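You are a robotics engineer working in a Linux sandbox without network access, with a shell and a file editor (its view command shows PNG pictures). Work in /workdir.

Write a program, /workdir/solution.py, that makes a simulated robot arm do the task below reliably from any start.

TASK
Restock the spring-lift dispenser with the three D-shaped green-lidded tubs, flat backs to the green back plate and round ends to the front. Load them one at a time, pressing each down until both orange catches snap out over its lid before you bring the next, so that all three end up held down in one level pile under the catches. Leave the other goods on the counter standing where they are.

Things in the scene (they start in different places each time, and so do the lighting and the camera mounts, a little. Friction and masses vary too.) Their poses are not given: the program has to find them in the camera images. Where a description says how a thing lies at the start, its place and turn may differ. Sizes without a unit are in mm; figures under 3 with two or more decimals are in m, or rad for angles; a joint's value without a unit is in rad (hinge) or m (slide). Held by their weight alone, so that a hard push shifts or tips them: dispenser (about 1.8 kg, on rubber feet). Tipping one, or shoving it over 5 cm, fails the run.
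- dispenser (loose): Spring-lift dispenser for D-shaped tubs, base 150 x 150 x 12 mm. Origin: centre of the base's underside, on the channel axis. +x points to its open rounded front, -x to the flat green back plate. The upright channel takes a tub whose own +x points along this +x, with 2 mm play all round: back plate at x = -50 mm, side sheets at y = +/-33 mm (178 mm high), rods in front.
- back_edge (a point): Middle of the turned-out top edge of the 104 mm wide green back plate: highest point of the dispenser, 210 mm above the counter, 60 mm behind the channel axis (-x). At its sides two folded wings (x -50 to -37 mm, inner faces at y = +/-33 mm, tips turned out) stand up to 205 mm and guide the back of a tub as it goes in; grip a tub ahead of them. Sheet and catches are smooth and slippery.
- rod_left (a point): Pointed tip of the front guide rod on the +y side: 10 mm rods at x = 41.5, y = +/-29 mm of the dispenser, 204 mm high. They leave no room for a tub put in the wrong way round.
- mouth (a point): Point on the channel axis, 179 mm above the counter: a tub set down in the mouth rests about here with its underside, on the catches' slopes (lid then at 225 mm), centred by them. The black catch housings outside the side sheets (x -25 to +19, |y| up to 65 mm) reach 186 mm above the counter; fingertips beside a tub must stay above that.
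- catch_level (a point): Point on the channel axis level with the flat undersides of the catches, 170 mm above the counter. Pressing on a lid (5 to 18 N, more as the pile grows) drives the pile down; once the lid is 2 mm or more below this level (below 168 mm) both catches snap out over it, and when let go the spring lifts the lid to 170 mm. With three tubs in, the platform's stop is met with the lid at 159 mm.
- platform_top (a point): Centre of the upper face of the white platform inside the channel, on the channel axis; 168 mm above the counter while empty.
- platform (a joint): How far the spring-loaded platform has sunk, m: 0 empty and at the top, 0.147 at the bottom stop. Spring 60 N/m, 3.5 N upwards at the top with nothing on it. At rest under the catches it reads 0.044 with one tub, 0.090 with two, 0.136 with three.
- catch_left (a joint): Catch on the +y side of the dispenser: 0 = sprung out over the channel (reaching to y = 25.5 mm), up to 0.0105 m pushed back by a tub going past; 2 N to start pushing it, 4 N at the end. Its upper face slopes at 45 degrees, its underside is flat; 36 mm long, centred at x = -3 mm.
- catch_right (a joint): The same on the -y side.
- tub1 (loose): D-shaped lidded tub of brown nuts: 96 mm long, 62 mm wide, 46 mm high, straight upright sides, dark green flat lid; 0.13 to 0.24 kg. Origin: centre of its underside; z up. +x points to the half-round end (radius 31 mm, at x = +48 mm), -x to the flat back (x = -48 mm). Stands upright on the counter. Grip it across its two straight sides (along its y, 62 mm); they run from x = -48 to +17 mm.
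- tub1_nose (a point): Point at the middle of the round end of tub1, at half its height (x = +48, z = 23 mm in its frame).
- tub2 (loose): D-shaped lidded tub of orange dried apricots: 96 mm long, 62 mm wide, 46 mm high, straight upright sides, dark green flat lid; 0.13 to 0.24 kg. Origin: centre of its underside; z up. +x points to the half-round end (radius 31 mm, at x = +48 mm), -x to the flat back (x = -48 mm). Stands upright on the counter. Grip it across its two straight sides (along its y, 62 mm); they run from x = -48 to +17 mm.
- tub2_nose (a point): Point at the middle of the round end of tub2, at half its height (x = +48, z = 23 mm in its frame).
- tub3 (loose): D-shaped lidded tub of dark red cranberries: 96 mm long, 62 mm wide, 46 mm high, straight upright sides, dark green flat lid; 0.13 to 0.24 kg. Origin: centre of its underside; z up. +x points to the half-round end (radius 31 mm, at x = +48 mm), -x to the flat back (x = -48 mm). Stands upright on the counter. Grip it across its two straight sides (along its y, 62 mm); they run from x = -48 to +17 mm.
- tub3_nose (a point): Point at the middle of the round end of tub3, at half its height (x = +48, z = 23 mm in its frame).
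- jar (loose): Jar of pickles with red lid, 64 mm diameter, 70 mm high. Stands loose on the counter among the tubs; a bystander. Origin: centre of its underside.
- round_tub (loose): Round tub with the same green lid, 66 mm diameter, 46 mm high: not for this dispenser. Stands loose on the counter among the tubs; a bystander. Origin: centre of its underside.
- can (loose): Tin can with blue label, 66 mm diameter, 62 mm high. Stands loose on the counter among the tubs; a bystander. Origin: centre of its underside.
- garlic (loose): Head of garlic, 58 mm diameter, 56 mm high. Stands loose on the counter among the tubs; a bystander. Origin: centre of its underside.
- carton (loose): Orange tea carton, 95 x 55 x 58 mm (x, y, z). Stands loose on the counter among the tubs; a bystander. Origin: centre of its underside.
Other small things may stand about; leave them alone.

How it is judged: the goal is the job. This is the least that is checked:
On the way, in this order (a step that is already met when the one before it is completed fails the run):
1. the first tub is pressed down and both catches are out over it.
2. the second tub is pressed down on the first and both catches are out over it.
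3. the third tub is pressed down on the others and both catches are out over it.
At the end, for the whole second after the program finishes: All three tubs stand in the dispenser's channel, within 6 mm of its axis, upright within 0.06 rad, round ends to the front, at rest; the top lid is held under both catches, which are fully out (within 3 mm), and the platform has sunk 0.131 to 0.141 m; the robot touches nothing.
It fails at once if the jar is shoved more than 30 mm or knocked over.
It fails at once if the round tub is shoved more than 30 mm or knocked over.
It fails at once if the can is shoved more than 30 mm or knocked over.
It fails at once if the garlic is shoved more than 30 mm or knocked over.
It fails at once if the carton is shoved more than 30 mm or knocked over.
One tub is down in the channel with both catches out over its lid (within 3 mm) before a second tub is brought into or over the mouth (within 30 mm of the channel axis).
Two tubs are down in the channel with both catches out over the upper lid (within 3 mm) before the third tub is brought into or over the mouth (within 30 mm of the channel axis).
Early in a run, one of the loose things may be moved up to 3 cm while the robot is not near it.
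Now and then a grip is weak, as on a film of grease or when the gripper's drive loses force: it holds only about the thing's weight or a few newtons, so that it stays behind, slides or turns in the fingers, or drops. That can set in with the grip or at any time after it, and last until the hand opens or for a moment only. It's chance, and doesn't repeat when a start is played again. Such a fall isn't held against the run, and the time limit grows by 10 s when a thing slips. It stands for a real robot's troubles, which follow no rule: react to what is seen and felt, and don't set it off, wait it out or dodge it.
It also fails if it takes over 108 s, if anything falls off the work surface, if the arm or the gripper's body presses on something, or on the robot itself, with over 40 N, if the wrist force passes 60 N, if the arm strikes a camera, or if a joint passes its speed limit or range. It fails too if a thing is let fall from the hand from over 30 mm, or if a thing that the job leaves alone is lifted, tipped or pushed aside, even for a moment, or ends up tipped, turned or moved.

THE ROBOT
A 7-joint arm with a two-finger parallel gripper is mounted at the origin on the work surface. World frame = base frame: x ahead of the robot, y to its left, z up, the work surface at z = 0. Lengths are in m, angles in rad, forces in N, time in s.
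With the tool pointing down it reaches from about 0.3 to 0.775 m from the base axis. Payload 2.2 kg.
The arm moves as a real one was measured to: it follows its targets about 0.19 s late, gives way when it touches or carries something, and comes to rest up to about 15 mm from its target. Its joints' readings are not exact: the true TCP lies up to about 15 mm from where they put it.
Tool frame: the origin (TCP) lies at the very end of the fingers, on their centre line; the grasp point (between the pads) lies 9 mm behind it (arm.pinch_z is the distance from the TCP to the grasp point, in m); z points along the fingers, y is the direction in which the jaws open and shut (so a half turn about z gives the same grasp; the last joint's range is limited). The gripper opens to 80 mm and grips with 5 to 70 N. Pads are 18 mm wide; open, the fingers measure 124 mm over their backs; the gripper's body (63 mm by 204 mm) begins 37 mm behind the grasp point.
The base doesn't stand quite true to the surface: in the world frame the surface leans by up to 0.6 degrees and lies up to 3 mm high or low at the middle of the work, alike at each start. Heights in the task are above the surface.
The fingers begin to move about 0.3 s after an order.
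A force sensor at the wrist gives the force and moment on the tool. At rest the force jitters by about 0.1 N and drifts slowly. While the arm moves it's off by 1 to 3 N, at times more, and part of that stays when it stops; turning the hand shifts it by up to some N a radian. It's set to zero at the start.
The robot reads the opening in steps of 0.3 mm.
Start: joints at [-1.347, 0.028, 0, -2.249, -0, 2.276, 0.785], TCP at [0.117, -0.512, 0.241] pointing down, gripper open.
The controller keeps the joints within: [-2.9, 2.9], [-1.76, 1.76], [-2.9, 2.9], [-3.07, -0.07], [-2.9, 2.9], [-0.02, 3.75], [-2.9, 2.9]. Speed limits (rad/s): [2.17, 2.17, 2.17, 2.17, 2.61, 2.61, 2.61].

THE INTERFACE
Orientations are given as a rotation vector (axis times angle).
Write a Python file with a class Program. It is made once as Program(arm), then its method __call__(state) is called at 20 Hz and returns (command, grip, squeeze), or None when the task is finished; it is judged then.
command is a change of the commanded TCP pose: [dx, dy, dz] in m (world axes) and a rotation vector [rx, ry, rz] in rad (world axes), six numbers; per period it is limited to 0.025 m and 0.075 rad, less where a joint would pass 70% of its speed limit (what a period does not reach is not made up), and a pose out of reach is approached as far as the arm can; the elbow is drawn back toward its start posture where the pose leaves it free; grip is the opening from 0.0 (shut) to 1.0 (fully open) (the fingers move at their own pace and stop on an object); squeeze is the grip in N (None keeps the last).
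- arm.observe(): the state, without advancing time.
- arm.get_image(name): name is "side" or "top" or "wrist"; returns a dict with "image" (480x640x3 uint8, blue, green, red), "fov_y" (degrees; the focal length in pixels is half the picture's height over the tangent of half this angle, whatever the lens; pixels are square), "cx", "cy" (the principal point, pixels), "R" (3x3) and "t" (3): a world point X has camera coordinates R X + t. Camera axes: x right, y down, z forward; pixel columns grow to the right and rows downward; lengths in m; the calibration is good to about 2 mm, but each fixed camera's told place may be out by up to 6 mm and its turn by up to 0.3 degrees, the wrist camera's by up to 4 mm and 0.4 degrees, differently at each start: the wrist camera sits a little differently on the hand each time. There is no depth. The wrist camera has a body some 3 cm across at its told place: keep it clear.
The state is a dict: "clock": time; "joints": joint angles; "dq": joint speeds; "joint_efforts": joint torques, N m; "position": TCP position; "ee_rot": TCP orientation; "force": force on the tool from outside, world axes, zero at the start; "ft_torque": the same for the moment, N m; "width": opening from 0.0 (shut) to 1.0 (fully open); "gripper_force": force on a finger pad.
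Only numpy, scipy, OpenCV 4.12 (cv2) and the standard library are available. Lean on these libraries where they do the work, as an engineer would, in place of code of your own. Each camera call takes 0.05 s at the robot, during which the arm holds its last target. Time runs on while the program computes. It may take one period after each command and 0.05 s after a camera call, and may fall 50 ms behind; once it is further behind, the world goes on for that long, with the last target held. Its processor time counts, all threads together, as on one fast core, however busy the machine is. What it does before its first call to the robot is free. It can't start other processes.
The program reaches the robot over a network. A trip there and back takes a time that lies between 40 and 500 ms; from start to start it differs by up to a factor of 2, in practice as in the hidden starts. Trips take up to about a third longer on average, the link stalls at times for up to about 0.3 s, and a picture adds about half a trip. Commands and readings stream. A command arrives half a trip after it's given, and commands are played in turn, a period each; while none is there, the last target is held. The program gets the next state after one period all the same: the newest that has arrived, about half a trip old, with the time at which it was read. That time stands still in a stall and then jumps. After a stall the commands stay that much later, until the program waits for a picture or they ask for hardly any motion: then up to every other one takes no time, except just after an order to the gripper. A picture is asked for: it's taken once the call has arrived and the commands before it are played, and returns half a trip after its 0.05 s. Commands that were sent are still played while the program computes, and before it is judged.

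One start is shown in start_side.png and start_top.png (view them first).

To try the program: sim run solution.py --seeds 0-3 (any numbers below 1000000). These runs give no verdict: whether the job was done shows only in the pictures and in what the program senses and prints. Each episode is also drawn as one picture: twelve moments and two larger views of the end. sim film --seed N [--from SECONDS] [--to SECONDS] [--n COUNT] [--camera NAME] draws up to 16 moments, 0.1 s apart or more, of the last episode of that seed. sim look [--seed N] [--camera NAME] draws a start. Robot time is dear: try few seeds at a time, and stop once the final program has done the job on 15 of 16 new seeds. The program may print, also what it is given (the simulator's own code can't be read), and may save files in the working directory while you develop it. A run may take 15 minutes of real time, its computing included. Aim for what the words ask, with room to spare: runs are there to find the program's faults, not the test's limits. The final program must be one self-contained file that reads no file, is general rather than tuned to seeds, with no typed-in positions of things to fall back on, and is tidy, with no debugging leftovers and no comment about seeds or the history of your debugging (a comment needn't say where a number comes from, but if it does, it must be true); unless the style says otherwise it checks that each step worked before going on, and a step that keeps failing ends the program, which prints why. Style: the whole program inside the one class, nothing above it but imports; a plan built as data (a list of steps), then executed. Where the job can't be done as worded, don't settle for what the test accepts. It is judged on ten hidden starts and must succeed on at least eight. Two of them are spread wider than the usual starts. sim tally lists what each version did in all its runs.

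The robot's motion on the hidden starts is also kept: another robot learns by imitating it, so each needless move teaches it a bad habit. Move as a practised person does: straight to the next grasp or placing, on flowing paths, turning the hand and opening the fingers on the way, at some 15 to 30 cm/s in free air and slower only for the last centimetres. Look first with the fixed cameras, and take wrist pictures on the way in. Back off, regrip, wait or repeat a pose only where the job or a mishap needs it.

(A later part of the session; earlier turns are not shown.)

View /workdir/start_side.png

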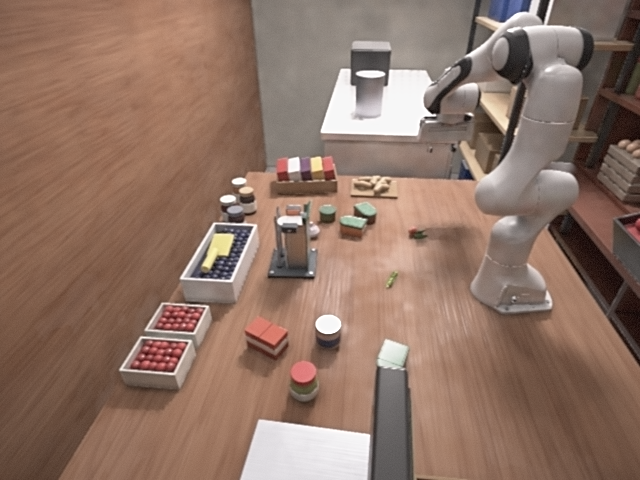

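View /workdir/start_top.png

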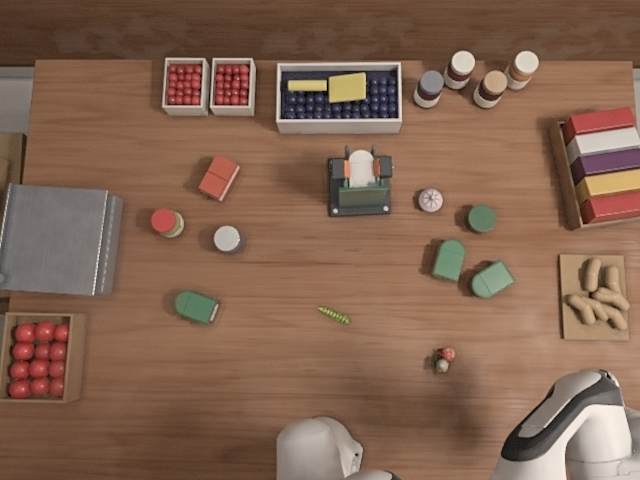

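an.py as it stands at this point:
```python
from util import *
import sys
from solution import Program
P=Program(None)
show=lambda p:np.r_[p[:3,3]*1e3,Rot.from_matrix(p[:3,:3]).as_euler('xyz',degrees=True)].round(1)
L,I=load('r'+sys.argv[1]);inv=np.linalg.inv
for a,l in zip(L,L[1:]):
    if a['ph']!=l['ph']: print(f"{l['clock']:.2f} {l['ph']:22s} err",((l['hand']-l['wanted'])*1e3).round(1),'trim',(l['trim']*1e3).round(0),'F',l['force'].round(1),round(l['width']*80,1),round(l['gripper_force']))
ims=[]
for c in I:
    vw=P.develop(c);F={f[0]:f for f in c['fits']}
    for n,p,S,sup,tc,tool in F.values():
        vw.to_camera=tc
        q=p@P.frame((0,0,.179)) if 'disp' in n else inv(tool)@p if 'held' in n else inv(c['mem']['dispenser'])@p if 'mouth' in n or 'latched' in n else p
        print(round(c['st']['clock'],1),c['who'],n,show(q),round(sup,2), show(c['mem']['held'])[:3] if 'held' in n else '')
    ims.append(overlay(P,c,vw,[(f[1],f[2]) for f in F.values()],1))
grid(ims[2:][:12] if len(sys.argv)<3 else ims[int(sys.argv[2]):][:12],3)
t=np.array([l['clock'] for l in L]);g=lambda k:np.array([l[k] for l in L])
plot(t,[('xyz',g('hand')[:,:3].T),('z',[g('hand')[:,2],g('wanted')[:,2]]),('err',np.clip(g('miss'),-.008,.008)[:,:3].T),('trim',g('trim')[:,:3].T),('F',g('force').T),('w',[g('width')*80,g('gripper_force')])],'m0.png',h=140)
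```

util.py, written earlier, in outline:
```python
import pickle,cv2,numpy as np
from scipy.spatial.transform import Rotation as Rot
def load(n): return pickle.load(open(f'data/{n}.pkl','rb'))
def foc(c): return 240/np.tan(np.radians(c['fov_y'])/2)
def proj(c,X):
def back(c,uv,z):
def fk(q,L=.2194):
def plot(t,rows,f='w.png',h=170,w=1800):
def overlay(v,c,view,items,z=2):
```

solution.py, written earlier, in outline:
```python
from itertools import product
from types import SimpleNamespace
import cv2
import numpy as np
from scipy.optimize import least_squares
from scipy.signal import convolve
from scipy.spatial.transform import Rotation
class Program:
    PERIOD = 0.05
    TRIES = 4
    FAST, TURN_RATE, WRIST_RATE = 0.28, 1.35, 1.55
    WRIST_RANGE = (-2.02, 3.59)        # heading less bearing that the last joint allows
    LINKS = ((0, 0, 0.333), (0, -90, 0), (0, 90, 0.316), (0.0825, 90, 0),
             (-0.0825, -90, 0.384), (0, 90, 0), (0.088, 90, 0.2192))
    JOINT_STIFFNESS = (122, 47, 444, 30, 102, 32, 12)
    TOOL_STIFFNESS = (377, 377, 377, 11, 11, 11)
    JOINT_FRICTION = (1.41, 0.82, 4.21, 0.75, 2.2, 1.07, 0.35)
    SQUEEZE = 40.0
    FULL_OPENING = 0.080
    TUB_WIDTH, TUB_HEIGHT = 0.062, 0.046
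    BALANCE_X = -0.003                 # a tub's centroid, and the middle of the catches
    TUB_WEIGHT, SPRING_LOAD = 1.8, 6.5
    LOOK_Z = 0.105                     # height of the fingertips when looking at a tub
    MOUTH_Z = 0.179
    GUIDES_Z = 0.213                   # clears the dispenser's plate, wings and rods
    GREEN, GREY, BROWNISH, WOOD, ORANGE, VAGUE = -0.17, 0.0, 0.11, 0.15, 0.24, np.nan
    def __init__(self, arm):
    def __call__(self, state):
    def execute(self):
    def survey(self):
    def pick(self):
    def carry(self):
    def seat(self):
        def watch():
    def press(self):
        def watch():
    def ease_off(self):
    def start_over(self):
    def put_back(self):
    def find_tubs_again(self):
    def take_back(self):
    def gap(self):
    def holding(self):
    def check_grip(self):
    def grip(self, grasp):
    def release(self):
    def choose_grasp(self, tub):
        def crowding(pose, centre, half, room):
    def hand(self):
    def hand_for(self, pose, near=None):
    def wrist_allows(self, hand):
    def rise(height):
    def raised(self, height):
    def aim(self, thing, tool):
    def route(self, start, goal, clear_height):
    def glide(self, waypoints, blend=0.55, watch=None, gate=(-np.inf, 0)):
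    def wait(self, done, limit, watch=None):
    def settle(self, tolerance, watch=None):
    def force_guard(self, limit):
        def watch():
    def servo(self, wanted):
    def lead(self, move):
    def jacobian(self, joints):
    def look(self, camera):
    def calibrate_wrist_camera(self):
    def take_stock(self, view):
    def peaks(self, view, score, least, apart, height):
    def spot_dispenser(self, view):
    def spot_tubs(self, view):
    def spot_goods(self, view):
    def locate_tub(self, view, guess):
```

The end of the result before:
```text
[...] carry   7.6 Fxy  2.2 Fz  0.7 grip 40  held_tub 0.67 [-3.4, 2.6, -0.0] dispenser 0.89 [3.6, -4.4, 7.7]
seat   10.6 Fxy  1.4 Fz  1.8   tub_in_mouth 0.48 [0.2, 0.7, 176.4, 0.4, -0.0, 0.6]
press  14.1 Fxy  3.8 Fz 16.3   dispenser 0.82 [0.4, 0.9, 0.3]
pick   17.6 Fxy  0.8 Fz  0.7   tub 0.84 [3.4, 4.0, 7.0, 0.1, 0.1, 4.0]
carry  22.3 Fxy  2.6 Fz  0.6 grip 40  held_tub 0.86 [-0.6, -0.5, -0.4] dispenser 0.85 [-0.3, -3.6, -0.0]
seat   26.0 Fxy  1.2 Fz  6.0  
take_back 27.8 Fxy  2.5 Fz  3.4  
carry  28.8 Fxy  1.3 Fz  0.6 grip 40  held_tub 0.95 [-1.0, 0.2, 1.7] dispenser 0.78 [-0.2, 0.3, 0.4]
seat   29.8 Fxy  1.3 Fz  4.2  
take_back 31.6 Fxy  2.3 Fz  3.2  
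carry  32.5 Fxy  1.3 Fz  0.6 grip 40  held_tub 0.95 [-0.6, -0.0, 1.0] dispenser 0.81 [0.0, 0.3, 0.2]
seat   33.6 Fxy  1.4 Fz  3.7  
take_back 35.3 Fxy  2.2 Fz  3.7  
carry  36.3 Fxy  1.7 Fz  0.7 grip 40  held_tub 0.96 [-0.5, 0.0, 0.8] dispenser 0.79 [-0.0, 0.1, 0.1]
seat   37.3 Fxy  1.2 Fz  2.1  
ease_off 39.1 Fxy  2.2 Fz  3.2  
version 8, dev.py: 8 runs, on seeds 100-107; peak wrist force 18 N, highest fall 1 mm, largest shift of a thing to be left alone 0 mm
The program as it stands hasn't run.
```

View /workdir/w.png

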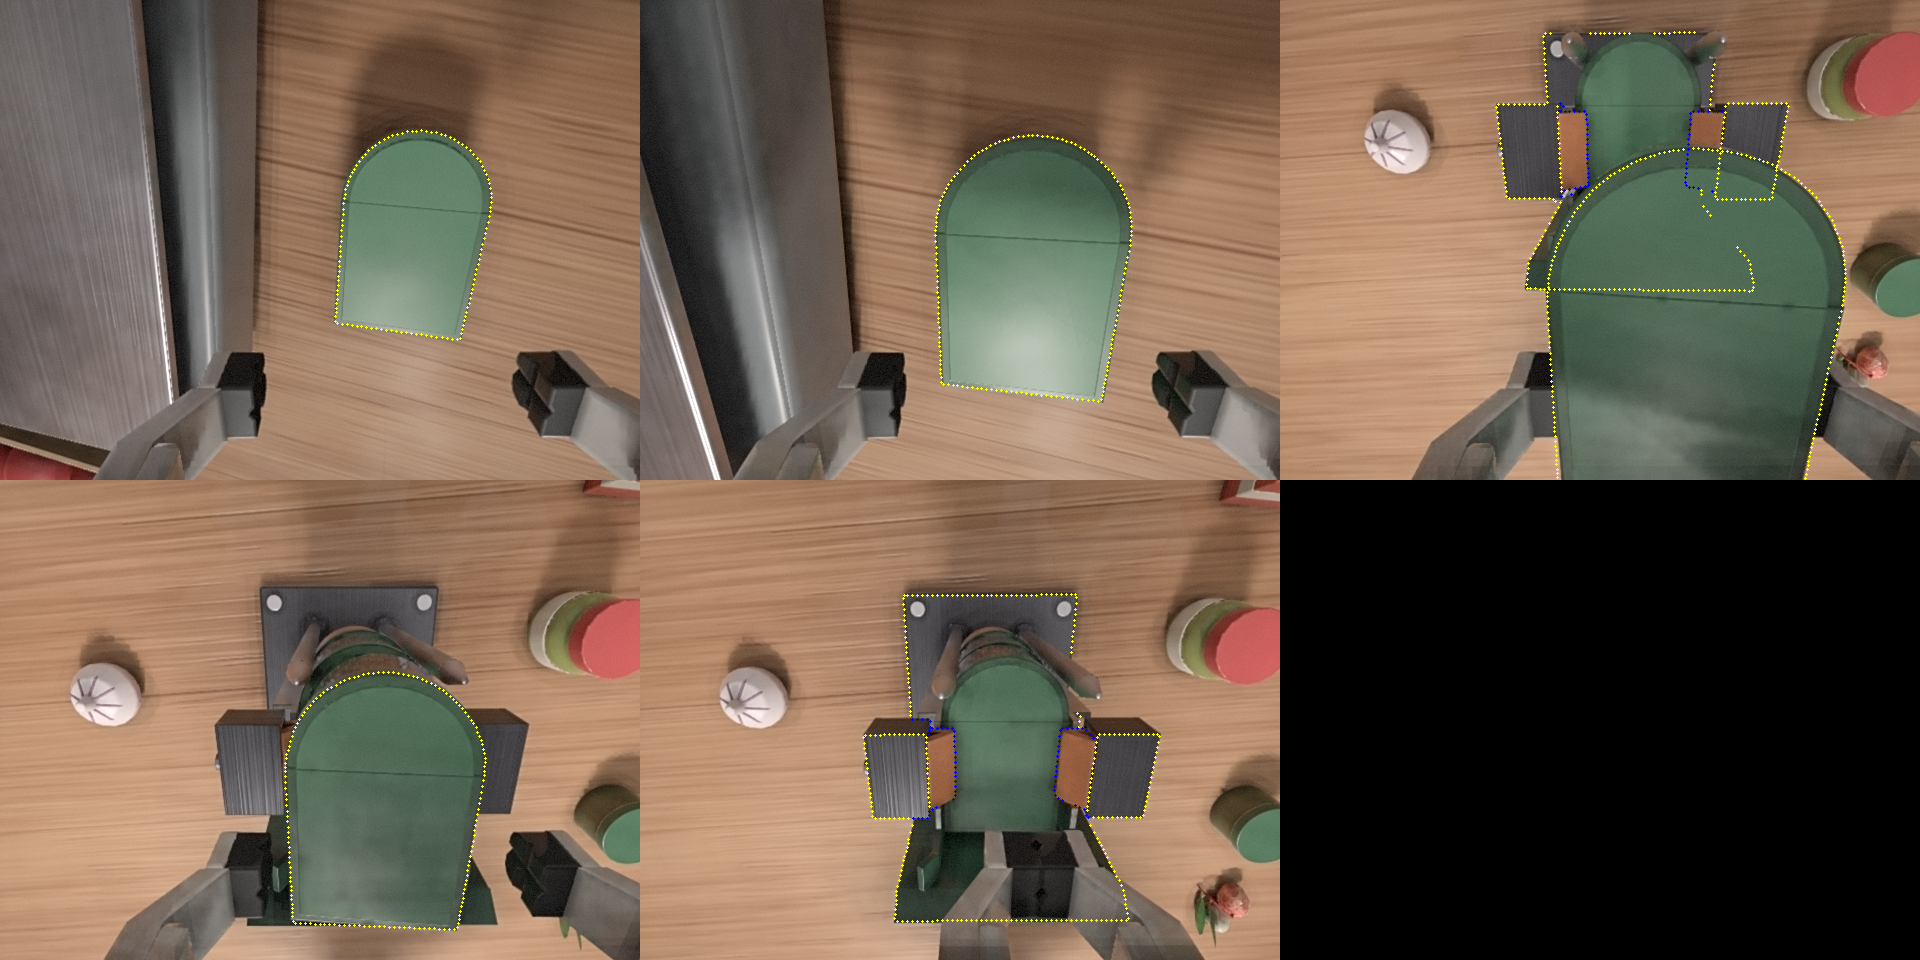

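```bash
cd /workdir; python3 an.py 107 | awk '$1>22 && $1<32' | cut -c1-190; python3 an.py 101 | awk '$1>35 && $1<50' | cut -c1-190; python3 -c "
from util import *
from solution import Program
P=Program(None);ims=[]
def ov(c,al=False):
    vw=P.develop(c);F=c['fits'] if al else {f[0]:f for f in c['fits']}.values();vw.to_camera=c['fits'][0][4]
    return overlay(P,c,vw,[(f[1],f[2]) for f in F],1.5)
L,I=load('r102');ims.append(ov(I[1],1));print([(f[0],f[1][:2,3],f[3]) for f in I[1]['fits']])
L,I=load('r101');ims.append(ov(I[11]))
L,I=load('r107');ims+=[ov(I[7]),ov(I[8])]
D=np.linalg.inv(I[8]['mem']['dispenser']);H=I[8]['mem']['held']
for l in L:
  if 27<l['clock']<28.4: print(round(l['clock'],2),((D@P.frame(l['position'],l['ee_rot'])@H)[:3,3]*1e3).round(1),l['force'].round(1),l['ph'])
grid(ims,2)"
```

View /workdir/w.png

```text
22.29 carry/glide            err [ 0.9 -0.2  1.1  0.6 -2.3  3.4] trim [ 1. -2. -0.  5. -3. -3.] F [-0.3  2.5  1.2] 62.9 1
26.02 seat/glide             err [ 2.8  0.4 -1.6 -0.3  2.9 -9.6] trim [-0. -0.  1. -2.  1.  0.] F [-0.6  0.5 -2.3] 61.3 40
27.10 seat/glide/wait        err [ 6.   0.  15.   8.5  3.4  3.3] trim [-1. -0.  2. -2. -1. -1.] F [-0.5  0.4 -2. ] 61.3 40
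27.20 seat/glide             err [ 2.8  0.3 12.6  6.6  2.8  4.3] trim [-1. -0.  2. -3. -2. -1.] F [ 0.   0.5 -2.1] 61.3 40
27.80 take_back/glide        err [-0.1  0.3 20.7 -4.  -6.2  1.1] trim [-1. -0.  2. -3. -1. -3.] F [-1.3  1.   4.2] 61.3 40
28.75 carry/glide            err [  0.2  -1.9 -33.4   5.4  15.1  -2.6] trim [-1. -0. -1.  2.  3. -1.] F [-0.3  0.1 -2.3] 61.3 40
29.80 seat/glide             err [-3.2  0.  -1.2 -2.6 -2.  -0.3] trim [-1.  0.  0.  0. -0.  0.] F [-0.   0.3 -1.8] 61.3 40
30.88 seat/glide/wait        err [ 7.2  0.3 14.7  6.8  5.4  2.9] trim [-1.  0.  2. -1. -1. -1.] F [-1.5 -0.1 -2.1] 61.3 40
31.02 seat/glide             err [ 2.8  0.7 10.7  5.4  3.3  3.1] trim [-1.  0.  2. -1. -1. -1.] F [-0.4 -0.1 -2.5] 61.3 40
31.58 take_back/glide        err [ 0.5  0.7 19.9 -0.7 -7.2  1.9] trim [-1. -0.  2. -3. -1. -3.] F [-0.9  1.   4.9] 61.3 40
26.0 carry locate_held_tub [  -2.4   -0.3   20.5 -179.9    0.4 -179.8] 0.86 [-3.  0. 20.]
26.0 carry locate_dispenser [ 514.5 -128.2  187.    -2.3   -0.1    7.8] 0.85 
29.8 carry locate_held_tub [  -1.5   -0.2   20.3 -179.8   -1.3 -179.7] 0.95 [-2.4 -0.3 20.5]
29.8 carry locate_dispenser [ 514.2 -127.9  187.4   -2.3   -0.4    8. ] 0.78 
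38.88 pick/settle/wait       err [ 0.4  0.9 17.5  4.9 -2.5  6.2] trim [-0. -0.  1.  4. -0. -5.] F [-0.6 -0.5 -0.1] 77.9 0
40.89 pick/grip/wait         err [ 3.   0.3  7.3  7.3 -3.4 -1.4] trim [ -5.  -0. -15.  -7.   9.  -0.] F [-1.1 -0.9 -0.3] 77.9 0
42.89 carry/glide            err [ 2.8 -0.2  6.8  5.9 -2.3 -3.1] trim [-12.  -0. -30. -23.  16.   9.] F [-0.8 -0.1 -0.1] 63.1 39
45.30 seat/glide             err [ 3.2  8.  -4.1 -0.2  2.9  0.4] trim [-1. -0. -2. -1.  1. -0.] F [-0.9 -0.3 -2.2] 63.1 39
46.48 seat/glide/wait        err [-6.6  0.2 19.4  2.7 -2.5  7.8] trim [-1. -2.  0.  0. -0.  1.] F [ 0.2 -0.4 -1.6] 63.1 39
46.74 seat/glide             err [-3.2 -0.9  6.7  3.6 -1.1  5.4] trim [-1. -2.  0. -0.  0. -0.] F [-0.  -0.   0.9] 63.1 39
47.44 seat/wait              err [ 0.6  2.3 14.6  0.6 -2.6 -1.1] trim [ 1. -1.  1. -2. -0. -2.] F [-1.3  2.2  1.9] 63.1 39
48.63 seat/release/wait      err [ 1.4  4.3  4.3 -2.  -1.8 -1.9] trim [ 1. -1. -5. -2. -0. -2.] F [-3.4  2.2  3.6] 63.1 39
49.24 seat/glide             err [ 1.9  3.1 -0.  -0.7 -4.4 -2.7] trim [ 1. -1. -6. -2. -0. -1.] F [-0.6 -0.6  0.2] 68.4 0
49.73 seat                   err [ 12.8  -1.8 -36.   -1.5 -26.7  -2.1] trim [-0. -0. -4.  0.  2.  0.] F [-0.2 -1.1 -0.6] 73.9 0
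36.8 pick locate_tub [ 601.6 -243.3    5.7   -0.5   -0.2  -16.1] 0.93 
37.8 pick locate_tub [ 602.3 -243.     5.8   -1.2   -0.7  -15.9] 0.96 
45.3 carry locate_held_tub [ -9.3  -0.5  27.  179.9  -0.5  -0.1] 0.44 [-6. -0. 20.]
45.3 carry locate_dispenser [627.  -85.5 187.9  -1.6  -0.7   2.8] 0.87 
[('spot_dispenser', array([ 0.4899, -0.0329]), np.float64(0.7)), ('spot_tubs', array([0.415 , 0.2956]), np.float64(0.7878787878787878)), ('spot_tubs', array([0.593 , 0.2317]), np.float64(0.8064516129032258)), ('spot_tubs', array([ 0.5954, -0.3891]), np.float64(0.7419354838709677)), ('spot_tubs', array([0.366 , 0.2243]), np.float64(0.5454545454545454))]
27.05 [  8.9  -0.3 223. ] [-0.8  0.3 -2.1] seat/glide
27.1 [  5.9   0.3 220.8] [-0.5  0.4 -2. ] seat/glide/wait
27.15 [  4.    0.8 218.4] [-0.8  0.4 -1.6] seat/glide/wait
27.2 [  2.8   1.1 216. ] [ 0.   0.5 -2.1] seat/glide
27.25 [  1.7   1.3 213.8] [ 0.   0.4 -2.1] seat/glide
27.29 [  0.9   1.5 212.1] [-0.3 -0.2 -2.5] seat/glide
27.35 [  0.1   1.6 210. ] [-0.5  0.4 -2.5] seat/glide
27.4 [ -0.5   1.8 208.3] [-0.2  0.3 -2.4] seat/glide
27.45 [ -0.9   1.9 206.9] [-0.5  0.  -2.7] seat/glide
27.5 [ -1.3   2.1 205.8] [-0.5  0.3 -2.6] seat/glide
27.54 [ -1.4   2.1 205. ] [-0.4  0.4 -2.3] seat/glide
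27.6 [ -1.4   2.2 203.6] [-0.   0.4 -1.9] seat/glide
27.63 [ -1.4   2.2 202.6] [ 0.2  0.5 -1.3] seat/glide
27.7 [ -0.6   2.1 201.1] [-0.5  1.3  2.7] seat/glide
27.75 [ -0.2   2.  200.7] [-0.9  1.1  3.6] seat/glide
27.8 [ -0.1   1.9 200.5] [-1.3  1.   4.2] take_back/glide
27.83 [  0.    1.9 200.4] [-1.2  1.3  4.8] take_back/glide
27.89 [  0.2   1.9 200. ] [-1.4  1.2  6.6] take_back/glide
27.95 [  0.4   1.9 199.6] [-1.3  1.4  7.4] take_back/glide
28.0 [  0.7   1.9 199.2] [-1.1  1.5  7.8] take_back/glide
28.04 [  1.    2.  198.8] [-1.1  1.1  8.1] take_back/glide
28.1 [  1.3   2.2 198.1] [0.6 1.2 8.8] take_back/glide
28.15 [  1.4   2.3 197.8] [1.2 0.8 9.6] take_back/glide
28.2 [  1.5   2.2 197.9] [-0.6  1.7  8.9] take_back/glide
28.25 [  1.6   2.1 198. ] [-0.9  1.7  8.1] take_back/glide
28.29 [  1.5   2.1 198.2] [-0.7  1.6  6.4] take_back/glide
28.35 [  1.2   2.1 198.8] [-0.4  0.9  3. ] take_back/glide
```

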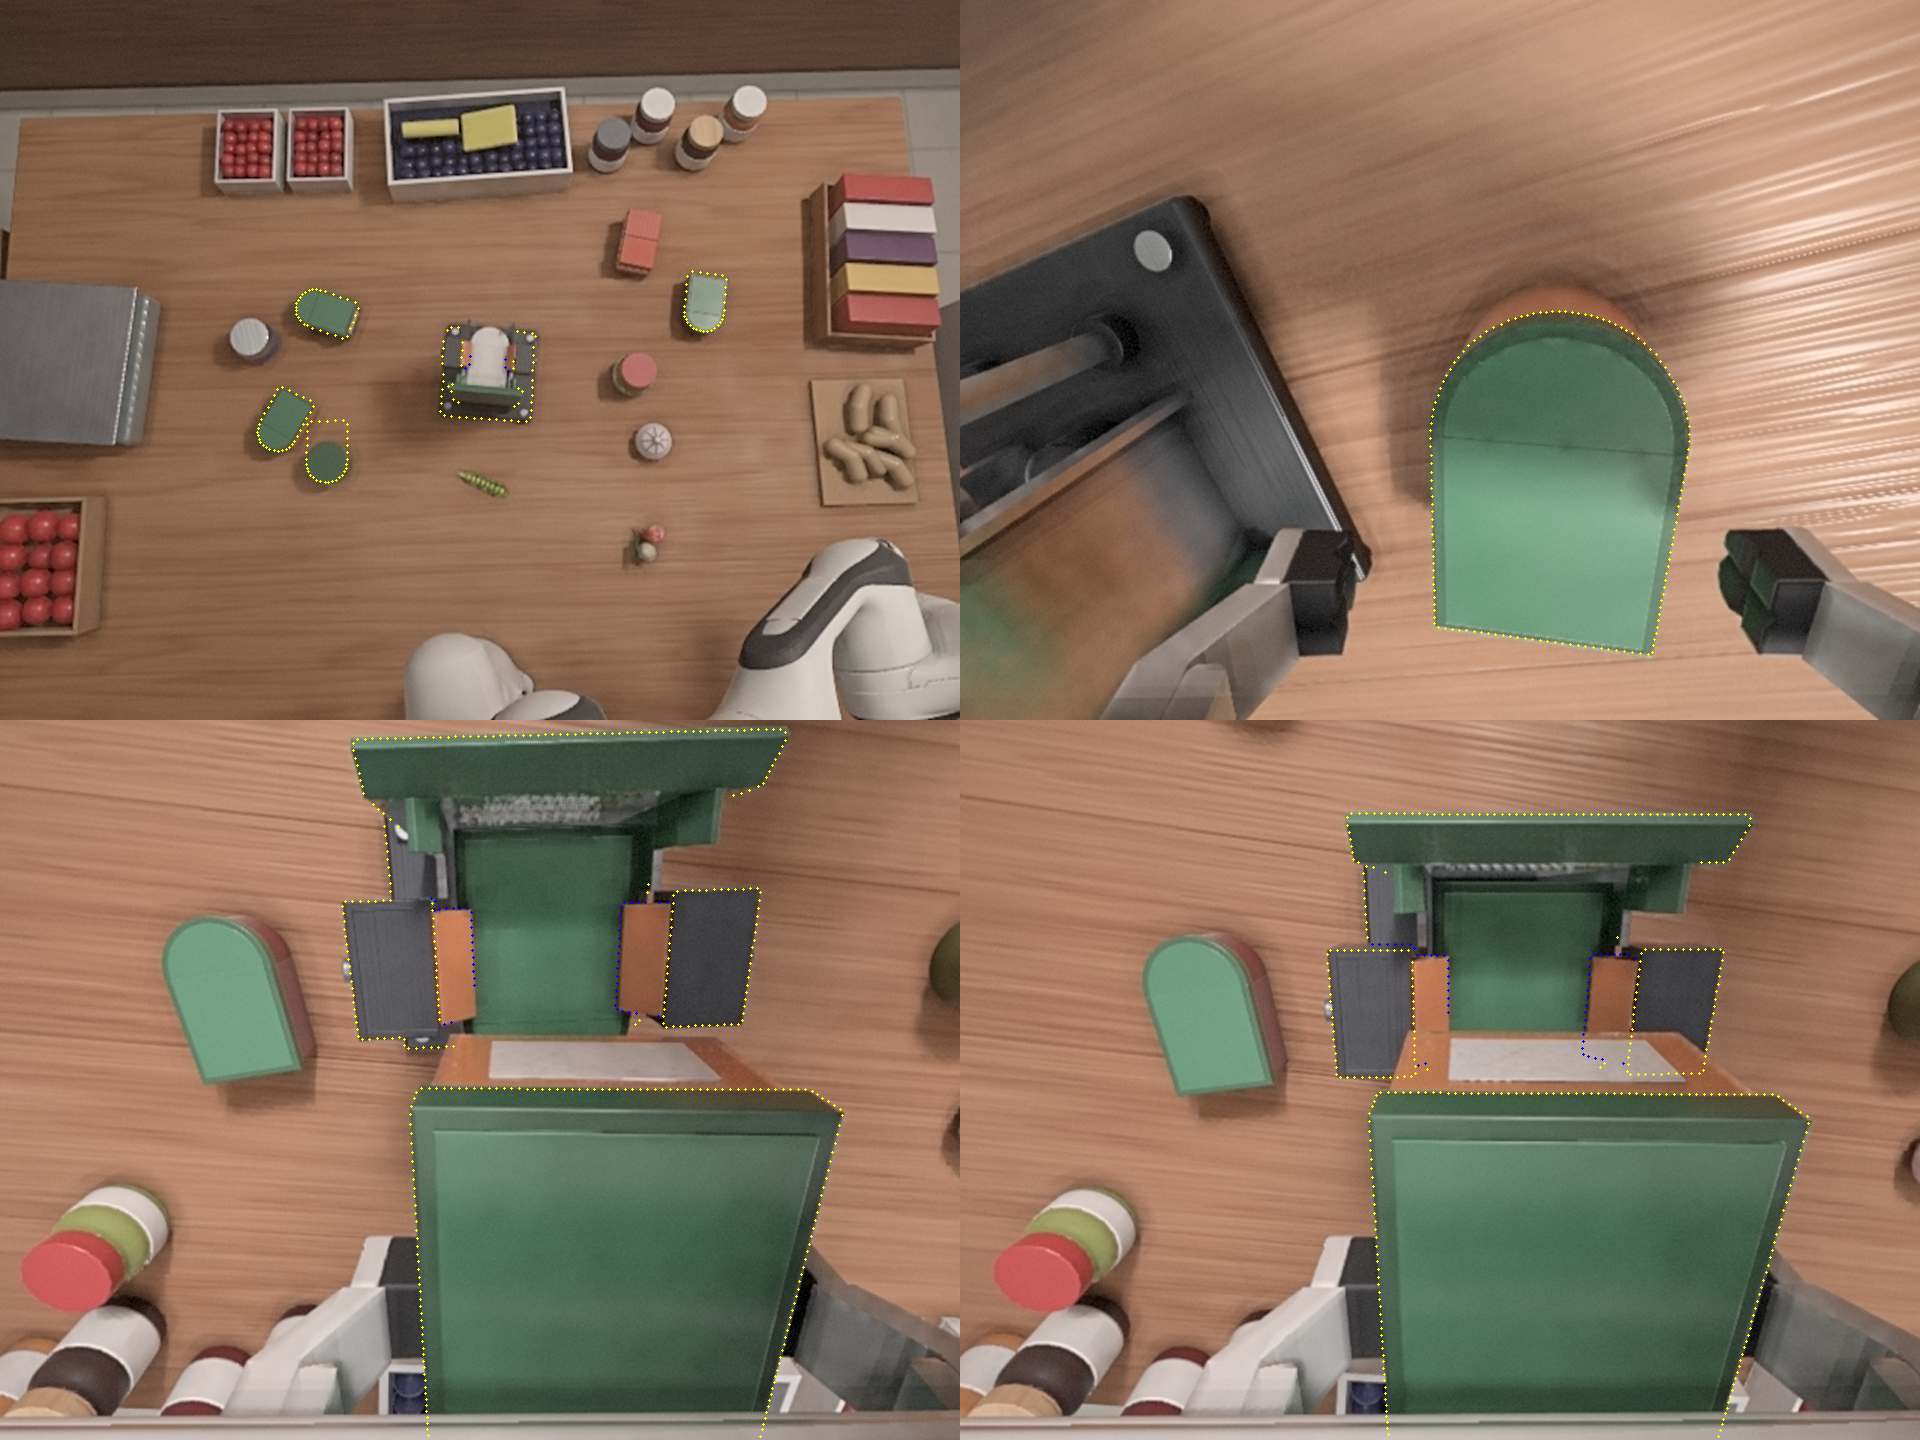

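```bash
cd /workdir; sim film --seed 107 --from 27.6 --to 28.1 --n 2 --camera wrist; cat > a10.py <<'E'
from util import *
from solution import Program
P=Program(None);inv=np.linalg.inv
show=lambda p:np.r_[p[:3,3]*1e3,Rot.from_matrix(p[:3,:3]).as_euler('xyz',degrees=True)].round(1)
at=lambda L,t:min(L,key=lambda l:abs(l['clock']-t))
L,I=load('r107');a,b=at(L,27.4),at(L,28);D=I[8]['mem']['dispenser'][:3,:3];F=(b['force']-a['force'])@D;T=(b['ft_torque']-a['ft_torque'])@D
for h in (.12,.14,.16): print(F,T,(-h*F[0]-T[1])/F[2],(T[0]-h*F[1])/F[2])
for s in (107,103,2,100):
  L,I=load(f'r{s}')
  for c in I:
    f=c['fits'][-1]
    if 'locate_disp' in f[0]: print(s,c['who'],show(f[1]@P.frame((0,0,.179))),show(f[5])[[2,5]],c['st']['joints'][[0,2,4]].round(2))
L,I=load('r101');l=at(L,41.5);p,R,J=fk(l['joints'],.2192);ax=J[3:,5];z=R[:,2];fore=J[3:,4];bk=-(fore-z*(fore@z));bk/=np.linalg.norm(bk);w=p-.2192*z+.088*bk
D=I[11]['mem']['dispenser'];print('wrist',w,ax,fore)
for X in [(-60,-52,212),(-60,-30,212),(-25,-65,186),(19,-65,186),(41,-29,204)]:
    d=P.apply(D,np.array(X)/1e3)-w;print(X,'lat',d@ax,'back',d@bk,'down',d@z,'r',np.hypot(d@bk,d@z))
L,I=load('r102');v=P.develop(I[1]);print(v.redness[185:220:4,460:482:4],np.median(v.redness))
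E
python3 a10.py; ls -t pics | head -1
```

```text
picture: /workdir/pics/part_1_107.png
[-0.6396  0.9076 10.2481] [ 0.2419  0.6571 -0.0132] -0.05662898933424511 0.012977550811522704
[-0.6396  0.9076 10.2481] [ 0.2419  0.6571 -0.0132] -0.05538071957606656 0.011206299641778597
[-0.6396  0.9076 10.2481] [ 0.2419  0.6571 -0.0132] -0.054132449817888006 0.009435048472034493
107 carry [ 514.3 -125.4  186.7   -1.5   -0.4    8. ] [285.1   4.9] [-0.02 -0.24 -0.05]
107 press [ 514.8 -124.6  187.    -1.6   -0.8    8.2] [245.9   8. ] [-0.19 -0.04 -0.03]
107 carry [ 514.5 -128.2  187.    -2.3   -0.1    7.8] [ 271.  -173.9] [-0.51  0.31 -0.05]
107 carry [ 514.2 -127.9  187.4   -2.3   -0.4    8. ] [ 274.7 -172. ] [-0.39  0.17 -0.03]
107 carry [ 514.3 -127.6  187.6   -2.2   -0.6    7.9] [ 275.9 -171.7] [-0.32  0.1  -0.01]
107 carry [ 514.2 -127.5  187.7   -2.2   -0.6    7.9] [ 277.  -171.7] [-0.28  0.06  0.  ]
103 carry [488.2  74.3 185.7  -1.4  -0.7  11.9] [272.9   8.8] [0.02 0.17 0.05]
103 press [488.2  74.8 185.2  -1.7  -0.4  12.1] [244.6  11.8] [ 0.13  0.03 -0.03]
103 carry [488.   73.9 184.7  -1.6  -0.8  12.1] [271.9  13.7] [ 0.28 -0.16 -0.04]
103 press [488.3  74.9 185.2  -1.6  -0.4  12. ] [242.6  12. ] [ 0.19 -0.03 -0.04]
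103 carry [489.9  72.9 185.6  -1.4  -1.3  11.6] [ 270.8 -171. ] [ 0.06  0.08 -0.  ]
103 press [489.5  75.  185.   -1.4  -0.8  11.8] [ 243.5 -168.6] [ 0.13  0.02 -0.03]
2 carry [ 496.7 -140.3  186.6   -2.1   -1.3  -12.9] [285. -15.] [-0.41  0.15  0.03]
2 press [ 497.3 -138.9  186.9   -2.1   -1.4  -12.6] [245.4 -13. ] [-0.29  0.03 -0.05]
2 carry [ 497.  -140.4  185.8   -2.2   -1.4  -12.8] [284.8 -13.2] [ 0.06 -0.36 -0.09]
2 press [ 497.4 -138.9  186.9   -2.    -1.4  -12.7] [243.8 -12.9] [-0.21 -0.06 -0.05]
2 carry [ 497.3 -140.3  187.    -1.8   -1.4  -12.9] [269.9 164.4] [-0.3   0.01 -0.  ]
2 press [ 498.  -138.2  187.2   -1.4   -0.8  -12.8] [244.7 167.1] [-0.27  0.01 -0.04]
100 carry [644.7 -79.2 187.8  -1.3  -1.1 -14.6] [273.  -15.6] [-0.35  0.26 -0.05]
100 press [643.6 -78.8 189.1  -2.1  -1.3 -14.2] [248.4 -14.6] [-0.14  0.03 -0.04]
100 carry [643.5 -80.2 188.4  -1.8  -1.1 -14.5] [278.3 -12.3] [ 0.07 -0.21  0.05]
100 press [643.7 -78.8 189.4  -2.2  -1.3 -14.1] [248.4 -14.3] [-0.06 -0.05 -0.02]
100 carry [643.9 -80.4 188.3  -1.8  -1.  -14.1] [278.6 -15.8] [ 0.02 -0.16  0.03]
100 press [643.6 -78.8 189.2  -2.2  -1.3 -14.2] [247.6 -14. ] [-0.07 -0.05 -0.02]
wrist [ 0.5252 -0.2233  0.2524] [-0.5263 -0.8395 -0.1351] [ 0.5578 -0.2209 -0.8001]
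(-60, -52, 212) lat -0.09041311008276028 back 0.0051335601942532 down 0.04302064166727703 r 0.04332584736311886
(-60, -30, 212) lat -0.10806018103830864 back 0.017793354878598983 down 0.046529271776030376 r 0.049815425420681285
(-25, -65, 186) lat -0.09606723403943508 back -0.03232320327649648 down 0.06822027961266967 r 0.07549037038248353
(19, -65, 186) lat -0.12141667240553053 back -0.06822841326440789 down 0.07027499863178474 r 0.09794739307034249
(41, -29, 204) lat -0.165794684961431 back -0.06448536606144832 down 0.059294033317899335 r 0.08760219645181933
[[ 0.0279 -0.0273 -0.0184 -0.0045  0.0165  0.0432]
 [-0.004  -0.0424 -0.0442 -0.0434 -0.0407 -0.0327]
 [-0.0194 -0.047  -0.046  -0.0421 -0.0428 -0.0337]
 [-0.0306 -0.0505 -0.0459 -0.0441 -0.0416 -0.0308]
 [-0.0359 -0.0469 -0.0451 -0.0404 -0.0368 -0.0217]
 [-0.039  -0.0462 -0.0444 -0.0392 -0.0354 -0.0158]
 [-0.0357 -0.042  -0.0422 -0.0374 -0.0349 -0.0096]
 [-0.0259 -0.0357 -0.0316 -0.0253 -0.0223  0.0151]
 [ 0.0302 -0.025  -0.0283 -0.023  -0.0045  0.0908]] 0.14335296
part_1_107.png
```

View /workdir/pics/part_1_107.png

```bash
cd /workdir; cat > a11.py <<'E'
from util import *
import sys
from solution import Program
P=Program(None);inv=np.linalg.inv
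for s in sys.argv[1:]:
  L,I=load(f'r{s}')
  for c in I:
    if c['who']!='carry' or 'disp' not in c['fits'][-1][0]: continue
    f={f[0]:f for f in c['fits']};D=f['locate_dispenser'][1];H=inv(f['locate_held_tub'][5])@f['locate_held_tub'][1];t=c['st']['clock']
    G=[l for l in L if t<l['clock']<t+3 and (l['ph'].startswith(('seat/glide','seat/wait','take'))) and l['op']==0]
    if not G: continue
    T=[inv(D)@P.frame(l['position'],l['ee_rot'])@H for l in G];X=np.array([t[:3,3]*1e3 for t in T]);k=(X[:,2]<225)&(X[:,2]>208)
    F=np.array([l['force'] for l in G]);M=np.array([l['ft_torque'] for l in G]);F=(F-F[k].mean(0))@D[:3,:3];M=(M-M[k].mean(0))@D[:3,:3]
    i=np.argmin(abs(X[:,2]-205));j=np.argmax(F[:,2]*(X[:,2]<208))
    print(s,'REV' if H[0,0]<0 else '   ','at205',X[i,:2].round(1),'end',X[-1].round(1),'peak',F[j].round(1),X[j].round(1), (np.array([-.24*F[j,0]-M[j,1],M[j,0]-.24*F[j,1]])/F[j,2]*1e3).round() if F[j,2]>1.8 else '')
    if F[j,2]>5 and s in('103','107') and t<39 and not 30<t<37:
        for a in range(i,min(i+14,len(G))): print('     ',X[a].round(1),np.degrees(T[a][0,2]).round(1),F[a].round(1),M[a].round(2))
E
python3 a11.py 2 3 8 10 100 101 103 104 105 106 107
```

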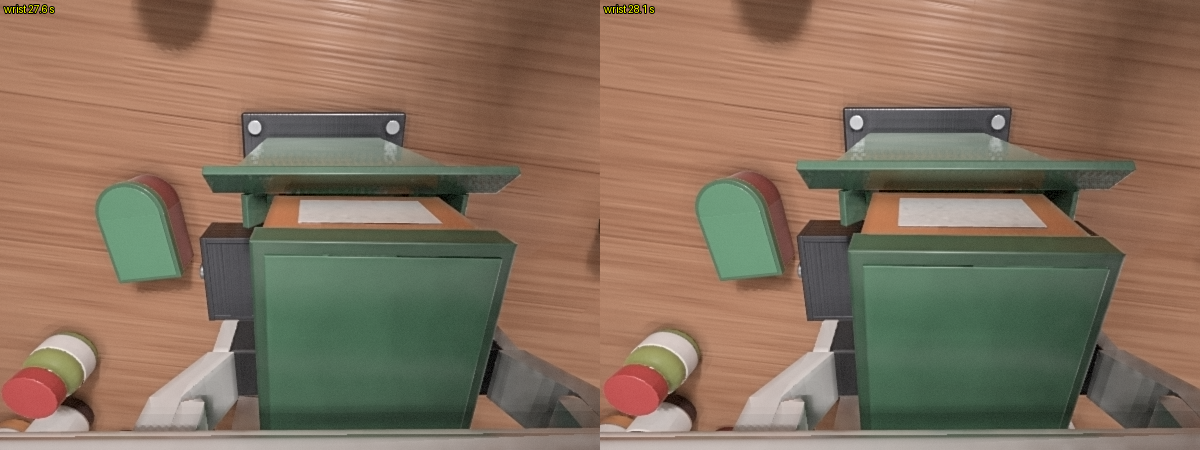

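```text
2     at205 [-2.6  1.8] end [ -0.1   2.2 190. ] peak [-1.3 -0.1  4. ] [ -1.1   2.  201.9] [-16.  31.]
2     at205 [-2.2  1.2] end [ -0.3   2.  188.9] peak [ 0.1 -0.4  0.8] [ -1.4   1.1 203.7] 
2 REV at205 [-1.9  0.5] end [ -1.2   1.2 188.3] peak [ 0.1 -0.3  0.8] [ -1.6   0.5 204.1] 
3     at205 [-1.7  1.4] end [  0.5   1.5 184.4] peak [-0.8  0.1  0.7] [  0.5   1.3 189.7] 
3     at205 [-2.9  1.4] end [  0.3   0.5 182.1] peak [-0.5 -0.7  0.8] [ -1.1   0.4 200.2] 
3     at205 [-1.4  1.4] end [  0.4   1.6 183. ] peak [-0.5  0.   0.7] [  0.4   1.3 198.4] 
8     at205 [-1.6  0.8] end [  0.8   1.5 182.2] peak [0.  0.4 0.6] [ -0.9   0.6 202.2] 
8     at205 [-3.5 -0.3] end [ -0.4   1.3 183. ] peak [-0.6 -0.8  4.2] [ -1.4  -0.2 201. ] [-32.  -2.]
8     at205 [-1.6  0.2] end [ -0.1   1.3 182.5] peak [-0.1 -0.   0.7] [  0.    0.9 189.4] 
10     at205 [-3.1  0.3] end [ -0.9   1.6 183.5] peak [0.1 0.2 1. ] [ -0.9   1.1 194.3] 
10     at205 [-2.6 -0.3] end [ -0.    0.7 182.1] peak [-0.2 -0.3  0.9] [ -1.3   0.2 201.7] 
10     at205 [-3.2  0.5] end [  0.    0.8 183. ] peak [-0.1 -0.   0.4] [ -1.    0.8 196.3] 
100     at205 [-2.5  0.2] end [  0.5   0.8 182.9] peak [-0.4 -0.2  0.7] [ -0.2   0.2 196.2] 
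100     at205 [-2.1  1.2] end [  0.4   1.9 184.7] peak [0.1 0.5 0.7] [ -0.3   1.6 198. ] 
100     at205 [-2.5  1.1] end [  1.2   1.9 183.5] peak [-0.2  0.2  0.5] [ -2.5   1.2 201.1] 
101     at205 [0.2 1.3] end [  0.8   1.2 182.8] peak [ 0.1 -0.5  0.6] [  0.9   1.2 192.9] 
101 REV at205 [1.9 0.6] end [ -1.6   2.3 183.4] peak [-0.5 -0.3  0.6] [ -0.9   1.8 192.2] 
101     at205 [-2.8 -0.5] end [  1.2   5.3 181.2] peak [-0.8  1.6  5.1] [  1.4   4.9 188.2] [-49. -41.]
103     at205 [-0.9  0.2] end [  0.3   1.3 183.4] peak [ 0.1 -0.2  0.6] [  0.7   0.9 191.4] 
103     at205 [-2.2  1.7] end [  0.1   1.6 183.1] peak [0.  0.  0.9] [ -1.6   1.7 203.2] 
103 REV at205 [-2.5  1.5] end [ -0.6   1.7 182.9] peak [0.3 0.2 5.7] [ -0.9   1.4 201.7] [-63. -27.]
      [ -2.5   1.5 205.3] -0.0 [ 0.2 -0.1 -0.3] [ 0.   -0.03  0.  ]
      [ -2.5   1.5 204.5] -0.1 [0.3 0.  0.1] [ 0.01 -0.03  0.  ]
      [ -2.2   1.5 203.3] -0.2 [ 1.2 -0.3  1.4] [-0.04 -0.17  0.03]
      [ -1.4   1.4 202.3] -0.4 [ 0.9 -0.   3.6] [-0.08  0.04  0.01]
      [ -0.9   1.4 201.7] -0.5 [0.3 0.2 5.7] [-0.1   0.29  0.01]
      [ -0.5   1.3 201. ] -0.5 [ 0.8 -0.3  1.1] [-0.02 -0.08  0.01]
      [ -0.6   1.4 199. ] -0.5 [ 1.3 -0.3  1. ] [-0.   -0.16  0.03]
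      [ -0.6   1.5 196. ] -0.6 [ 1.5 -0.2  1.1] [ 0.   -0.25  0.03]
      [ -0.6   1.5 192.6] -0.6 [ 1.4 -0.1  0.4] [ 0.01 -0.27  0.02]
      [ -0.6   1.6 189. ] -0.6 [ 1.5 -0.1  0.2] [ 0.   -0.28  0.03]
      [ -0.6   1.6 186.2] -0.5 [ 2.2 -0.2  0. ] [-0.   -0.27  0.03]
      [ -0.6   1.7 182.9] -0.4 [1.3 0.6 0.1] [-0.01 -0.25  0.03]
104     at205 [-2.   0.5] end [ -0.6   0.8 184.3] peak [-0.5 -0.   0.9] [ -0.2   0.4 194.8] 
104     at205 [-2.9 -0.1] end [ -0.2   1.6 183.5] peak [0.1 0.6 0.9] [ -2.1  -0.2 202.4] 
104     at205 [-3.6  1.1] end [ -0.    1.5 184.4] peak [-0.4  0.2  1. ] [ -2.8   1.1 203.1] 
105     at205 [-1.9  1.7] end [  0.1   1.4 182.4] peak [-0.4  0.   0.8] [ -0.1   1.1 198.3] 
105     at205 [-1.6  1.1] end [  0.7   2.  183.6] peak [-0.1 -0.5  0.8] [ -0.7   1.3 203. ] 
105     at205 [-0.5  1.4] end [  0.4   2.1 182.6] peak [-0.2  0.2  0.9] [  0.7   1.5 198.4] 
106     at205 [-3.5  0.1] end [ -0.7   1.1 183.1] peak [-0.7  0.1  2. ] [ -2.8  -0.4 202.4] [0. 7.]
106     at205 [-1.3  1.4] end [ -0.7   1.9 183.6] peak [0.3 0.3 0.9] [ -1.3   1.4 204.5] 
106     at205 [-3.8  4.6] end [  0.3   2.  182.2] peak [ 0.2 -0.2  0.9] [ -1.6   2.3 206.9] 
107     at205 [-0.7  0.6] end [  0.5   0.8 183.6] peak [0.2 0.3 0.6] [  0.7   0.3 193.9] 
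107 REV at205 [-1.4  2.1] end [ -0.5  -0.1 209.1] peak [ 1.7 -0.1 11.7] [  1.4   2.3 197.8] [-56.   1.]
      [ -1.4   2.1 205. ] -0.0 [ 0.1  0.1 -0.1] [ 0.   -0.02 -0.  ]
      [ -1.4   2.2 203.6] -0.1 [0.4 0.1 0.2] [ 0.01 -0.02  0.  ]
      [ -1.4   2.2 202.6] -0.1 [0.6 0.1 0.8] [ 0.01 -0.02  0.  ]
      [ -0.6   2.1 201.1] -0.3 [0.  0.9 4.9] [-0.01  0.24 -0.01]
      [ -0.2   2.  200.7] -0.3 [-0.4  0.7  5.8] [ 0.02  0.42 -0.01]
      [ -0.1   1.9 200.5] -0.3 [-0.8  0.6  6.4] [ 0.07  0.5  -0.02]
      [  0.    1.9 200.4] -0.3 [-0.7  0.9  6.9] [ 0.09  0.53 -0.01]
      [  0.2   1.9 200. ] -0.4 [-0.8  0.8  8.8] [ 0.14  0.65 -0.01]
      [  0.4   1.9 199.6] -0.5 [-0.7  0.9  9.6] [ 0.18  0.71 -0.01]
      [  0.7   1.9 199.2] -0.5 [-0.5  1.  10. ] [ 0.24  0.64 -0.02]
      [  1.    2.  198.8] -0.6 [-0.6  0.5 10.2] [ 0.19  0.65 -0.  ]
      [  1.3   2.2 198.1] -0.6 [ 1.2  0.4 11. ] [0.07 0.32 0.02]
      [  1.4   2.3 197.8] -0.6 [ 1.7 -0.1 11.7] [-0.02  0.25  0.04]
      [  1.5   2.2 197.9] -0.6 [-0.  1. 11.] [ 0.24  0.55 -0.02]
107 REV at205 [-1.   2.6] end [ -0.6  -0.  210.5] peak [ 1.6 -0.1 12. ] [  1.2   2.5 198.7] [-49.   4.]
      [ -1.    2.6 204.7] 0.0 [ 0.5  0.3 -0. ] [ 0.   -0.02 -0.01]
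      [ -1.1   2.6 204.2] -0.0 [0.5 0.2 0.4] [ 0.   -0.03 -0.  ]
      [ -1.1   2.6 203.5] -0.1 [0.6 0.3 0.8] [ 0.   -0.02  0.  ]
      [ -1.    2.6 201.9] -0.2 [1.5 0.1 2.3] [ 0.02 -0.19  0.02]
      [ -0.2   2.5 201.1] -0.3 [ 0.9 -0.2  4.2] [-0.02  0.01 -0.01]
      [  0.4   2.4 200.3] -0.4 [-0.   0.5  7.1] [ 0.08  0.4  -0.  ]
      [  0.6   2.4 200.2] -0.4 [-0.6  0.5  7.6] [0.11 0.49 0.  ]
      [  0.7   2.3 200. ] -0.4 [-0.6  0.5  8.5] [0.17 0.55 0.  ]
      [  0.8   2.3 199.8] -0.5 [-0.9  0.7  9.9] [ 0.21  0.65 -0.01]
      [  0.9   2.3 199.5] -0.6 [-0.8  0.8 10.8] [0.25 0.73 0.  ]
      [  1.1   2.3 199.3] -0.6 [-0.7  0.7 11.2] [0.24 0.64 0.01]
      [  1.2   2.5 198.9] -0.6 [ 1.5 -0.1 11.4] [0.1  0.2  0.01]
      [  1.2   2.5 198.7] -0.6 [ 1.6 -0.1 12. ] [0.01 0.2  0.03]
      [  1.3   2.4 198.9] -0.6 [ 0.3  0.6 11.1] [ 0.25  0.45 -0.01]
107 REV at205 [-1.1  2.8] end [ -0.7  -0.2 211.6] peak [ 1.3 -0.3 12.3] [  1.1   2.7 198.9] [-45.   9.]
107 REV at205 [-1.2  2.8] end [ -0.3   2.7 201.3] peak [1.7 0.  2. ] [ -0.3   2.7 201.3] [-73.  -3.]
```

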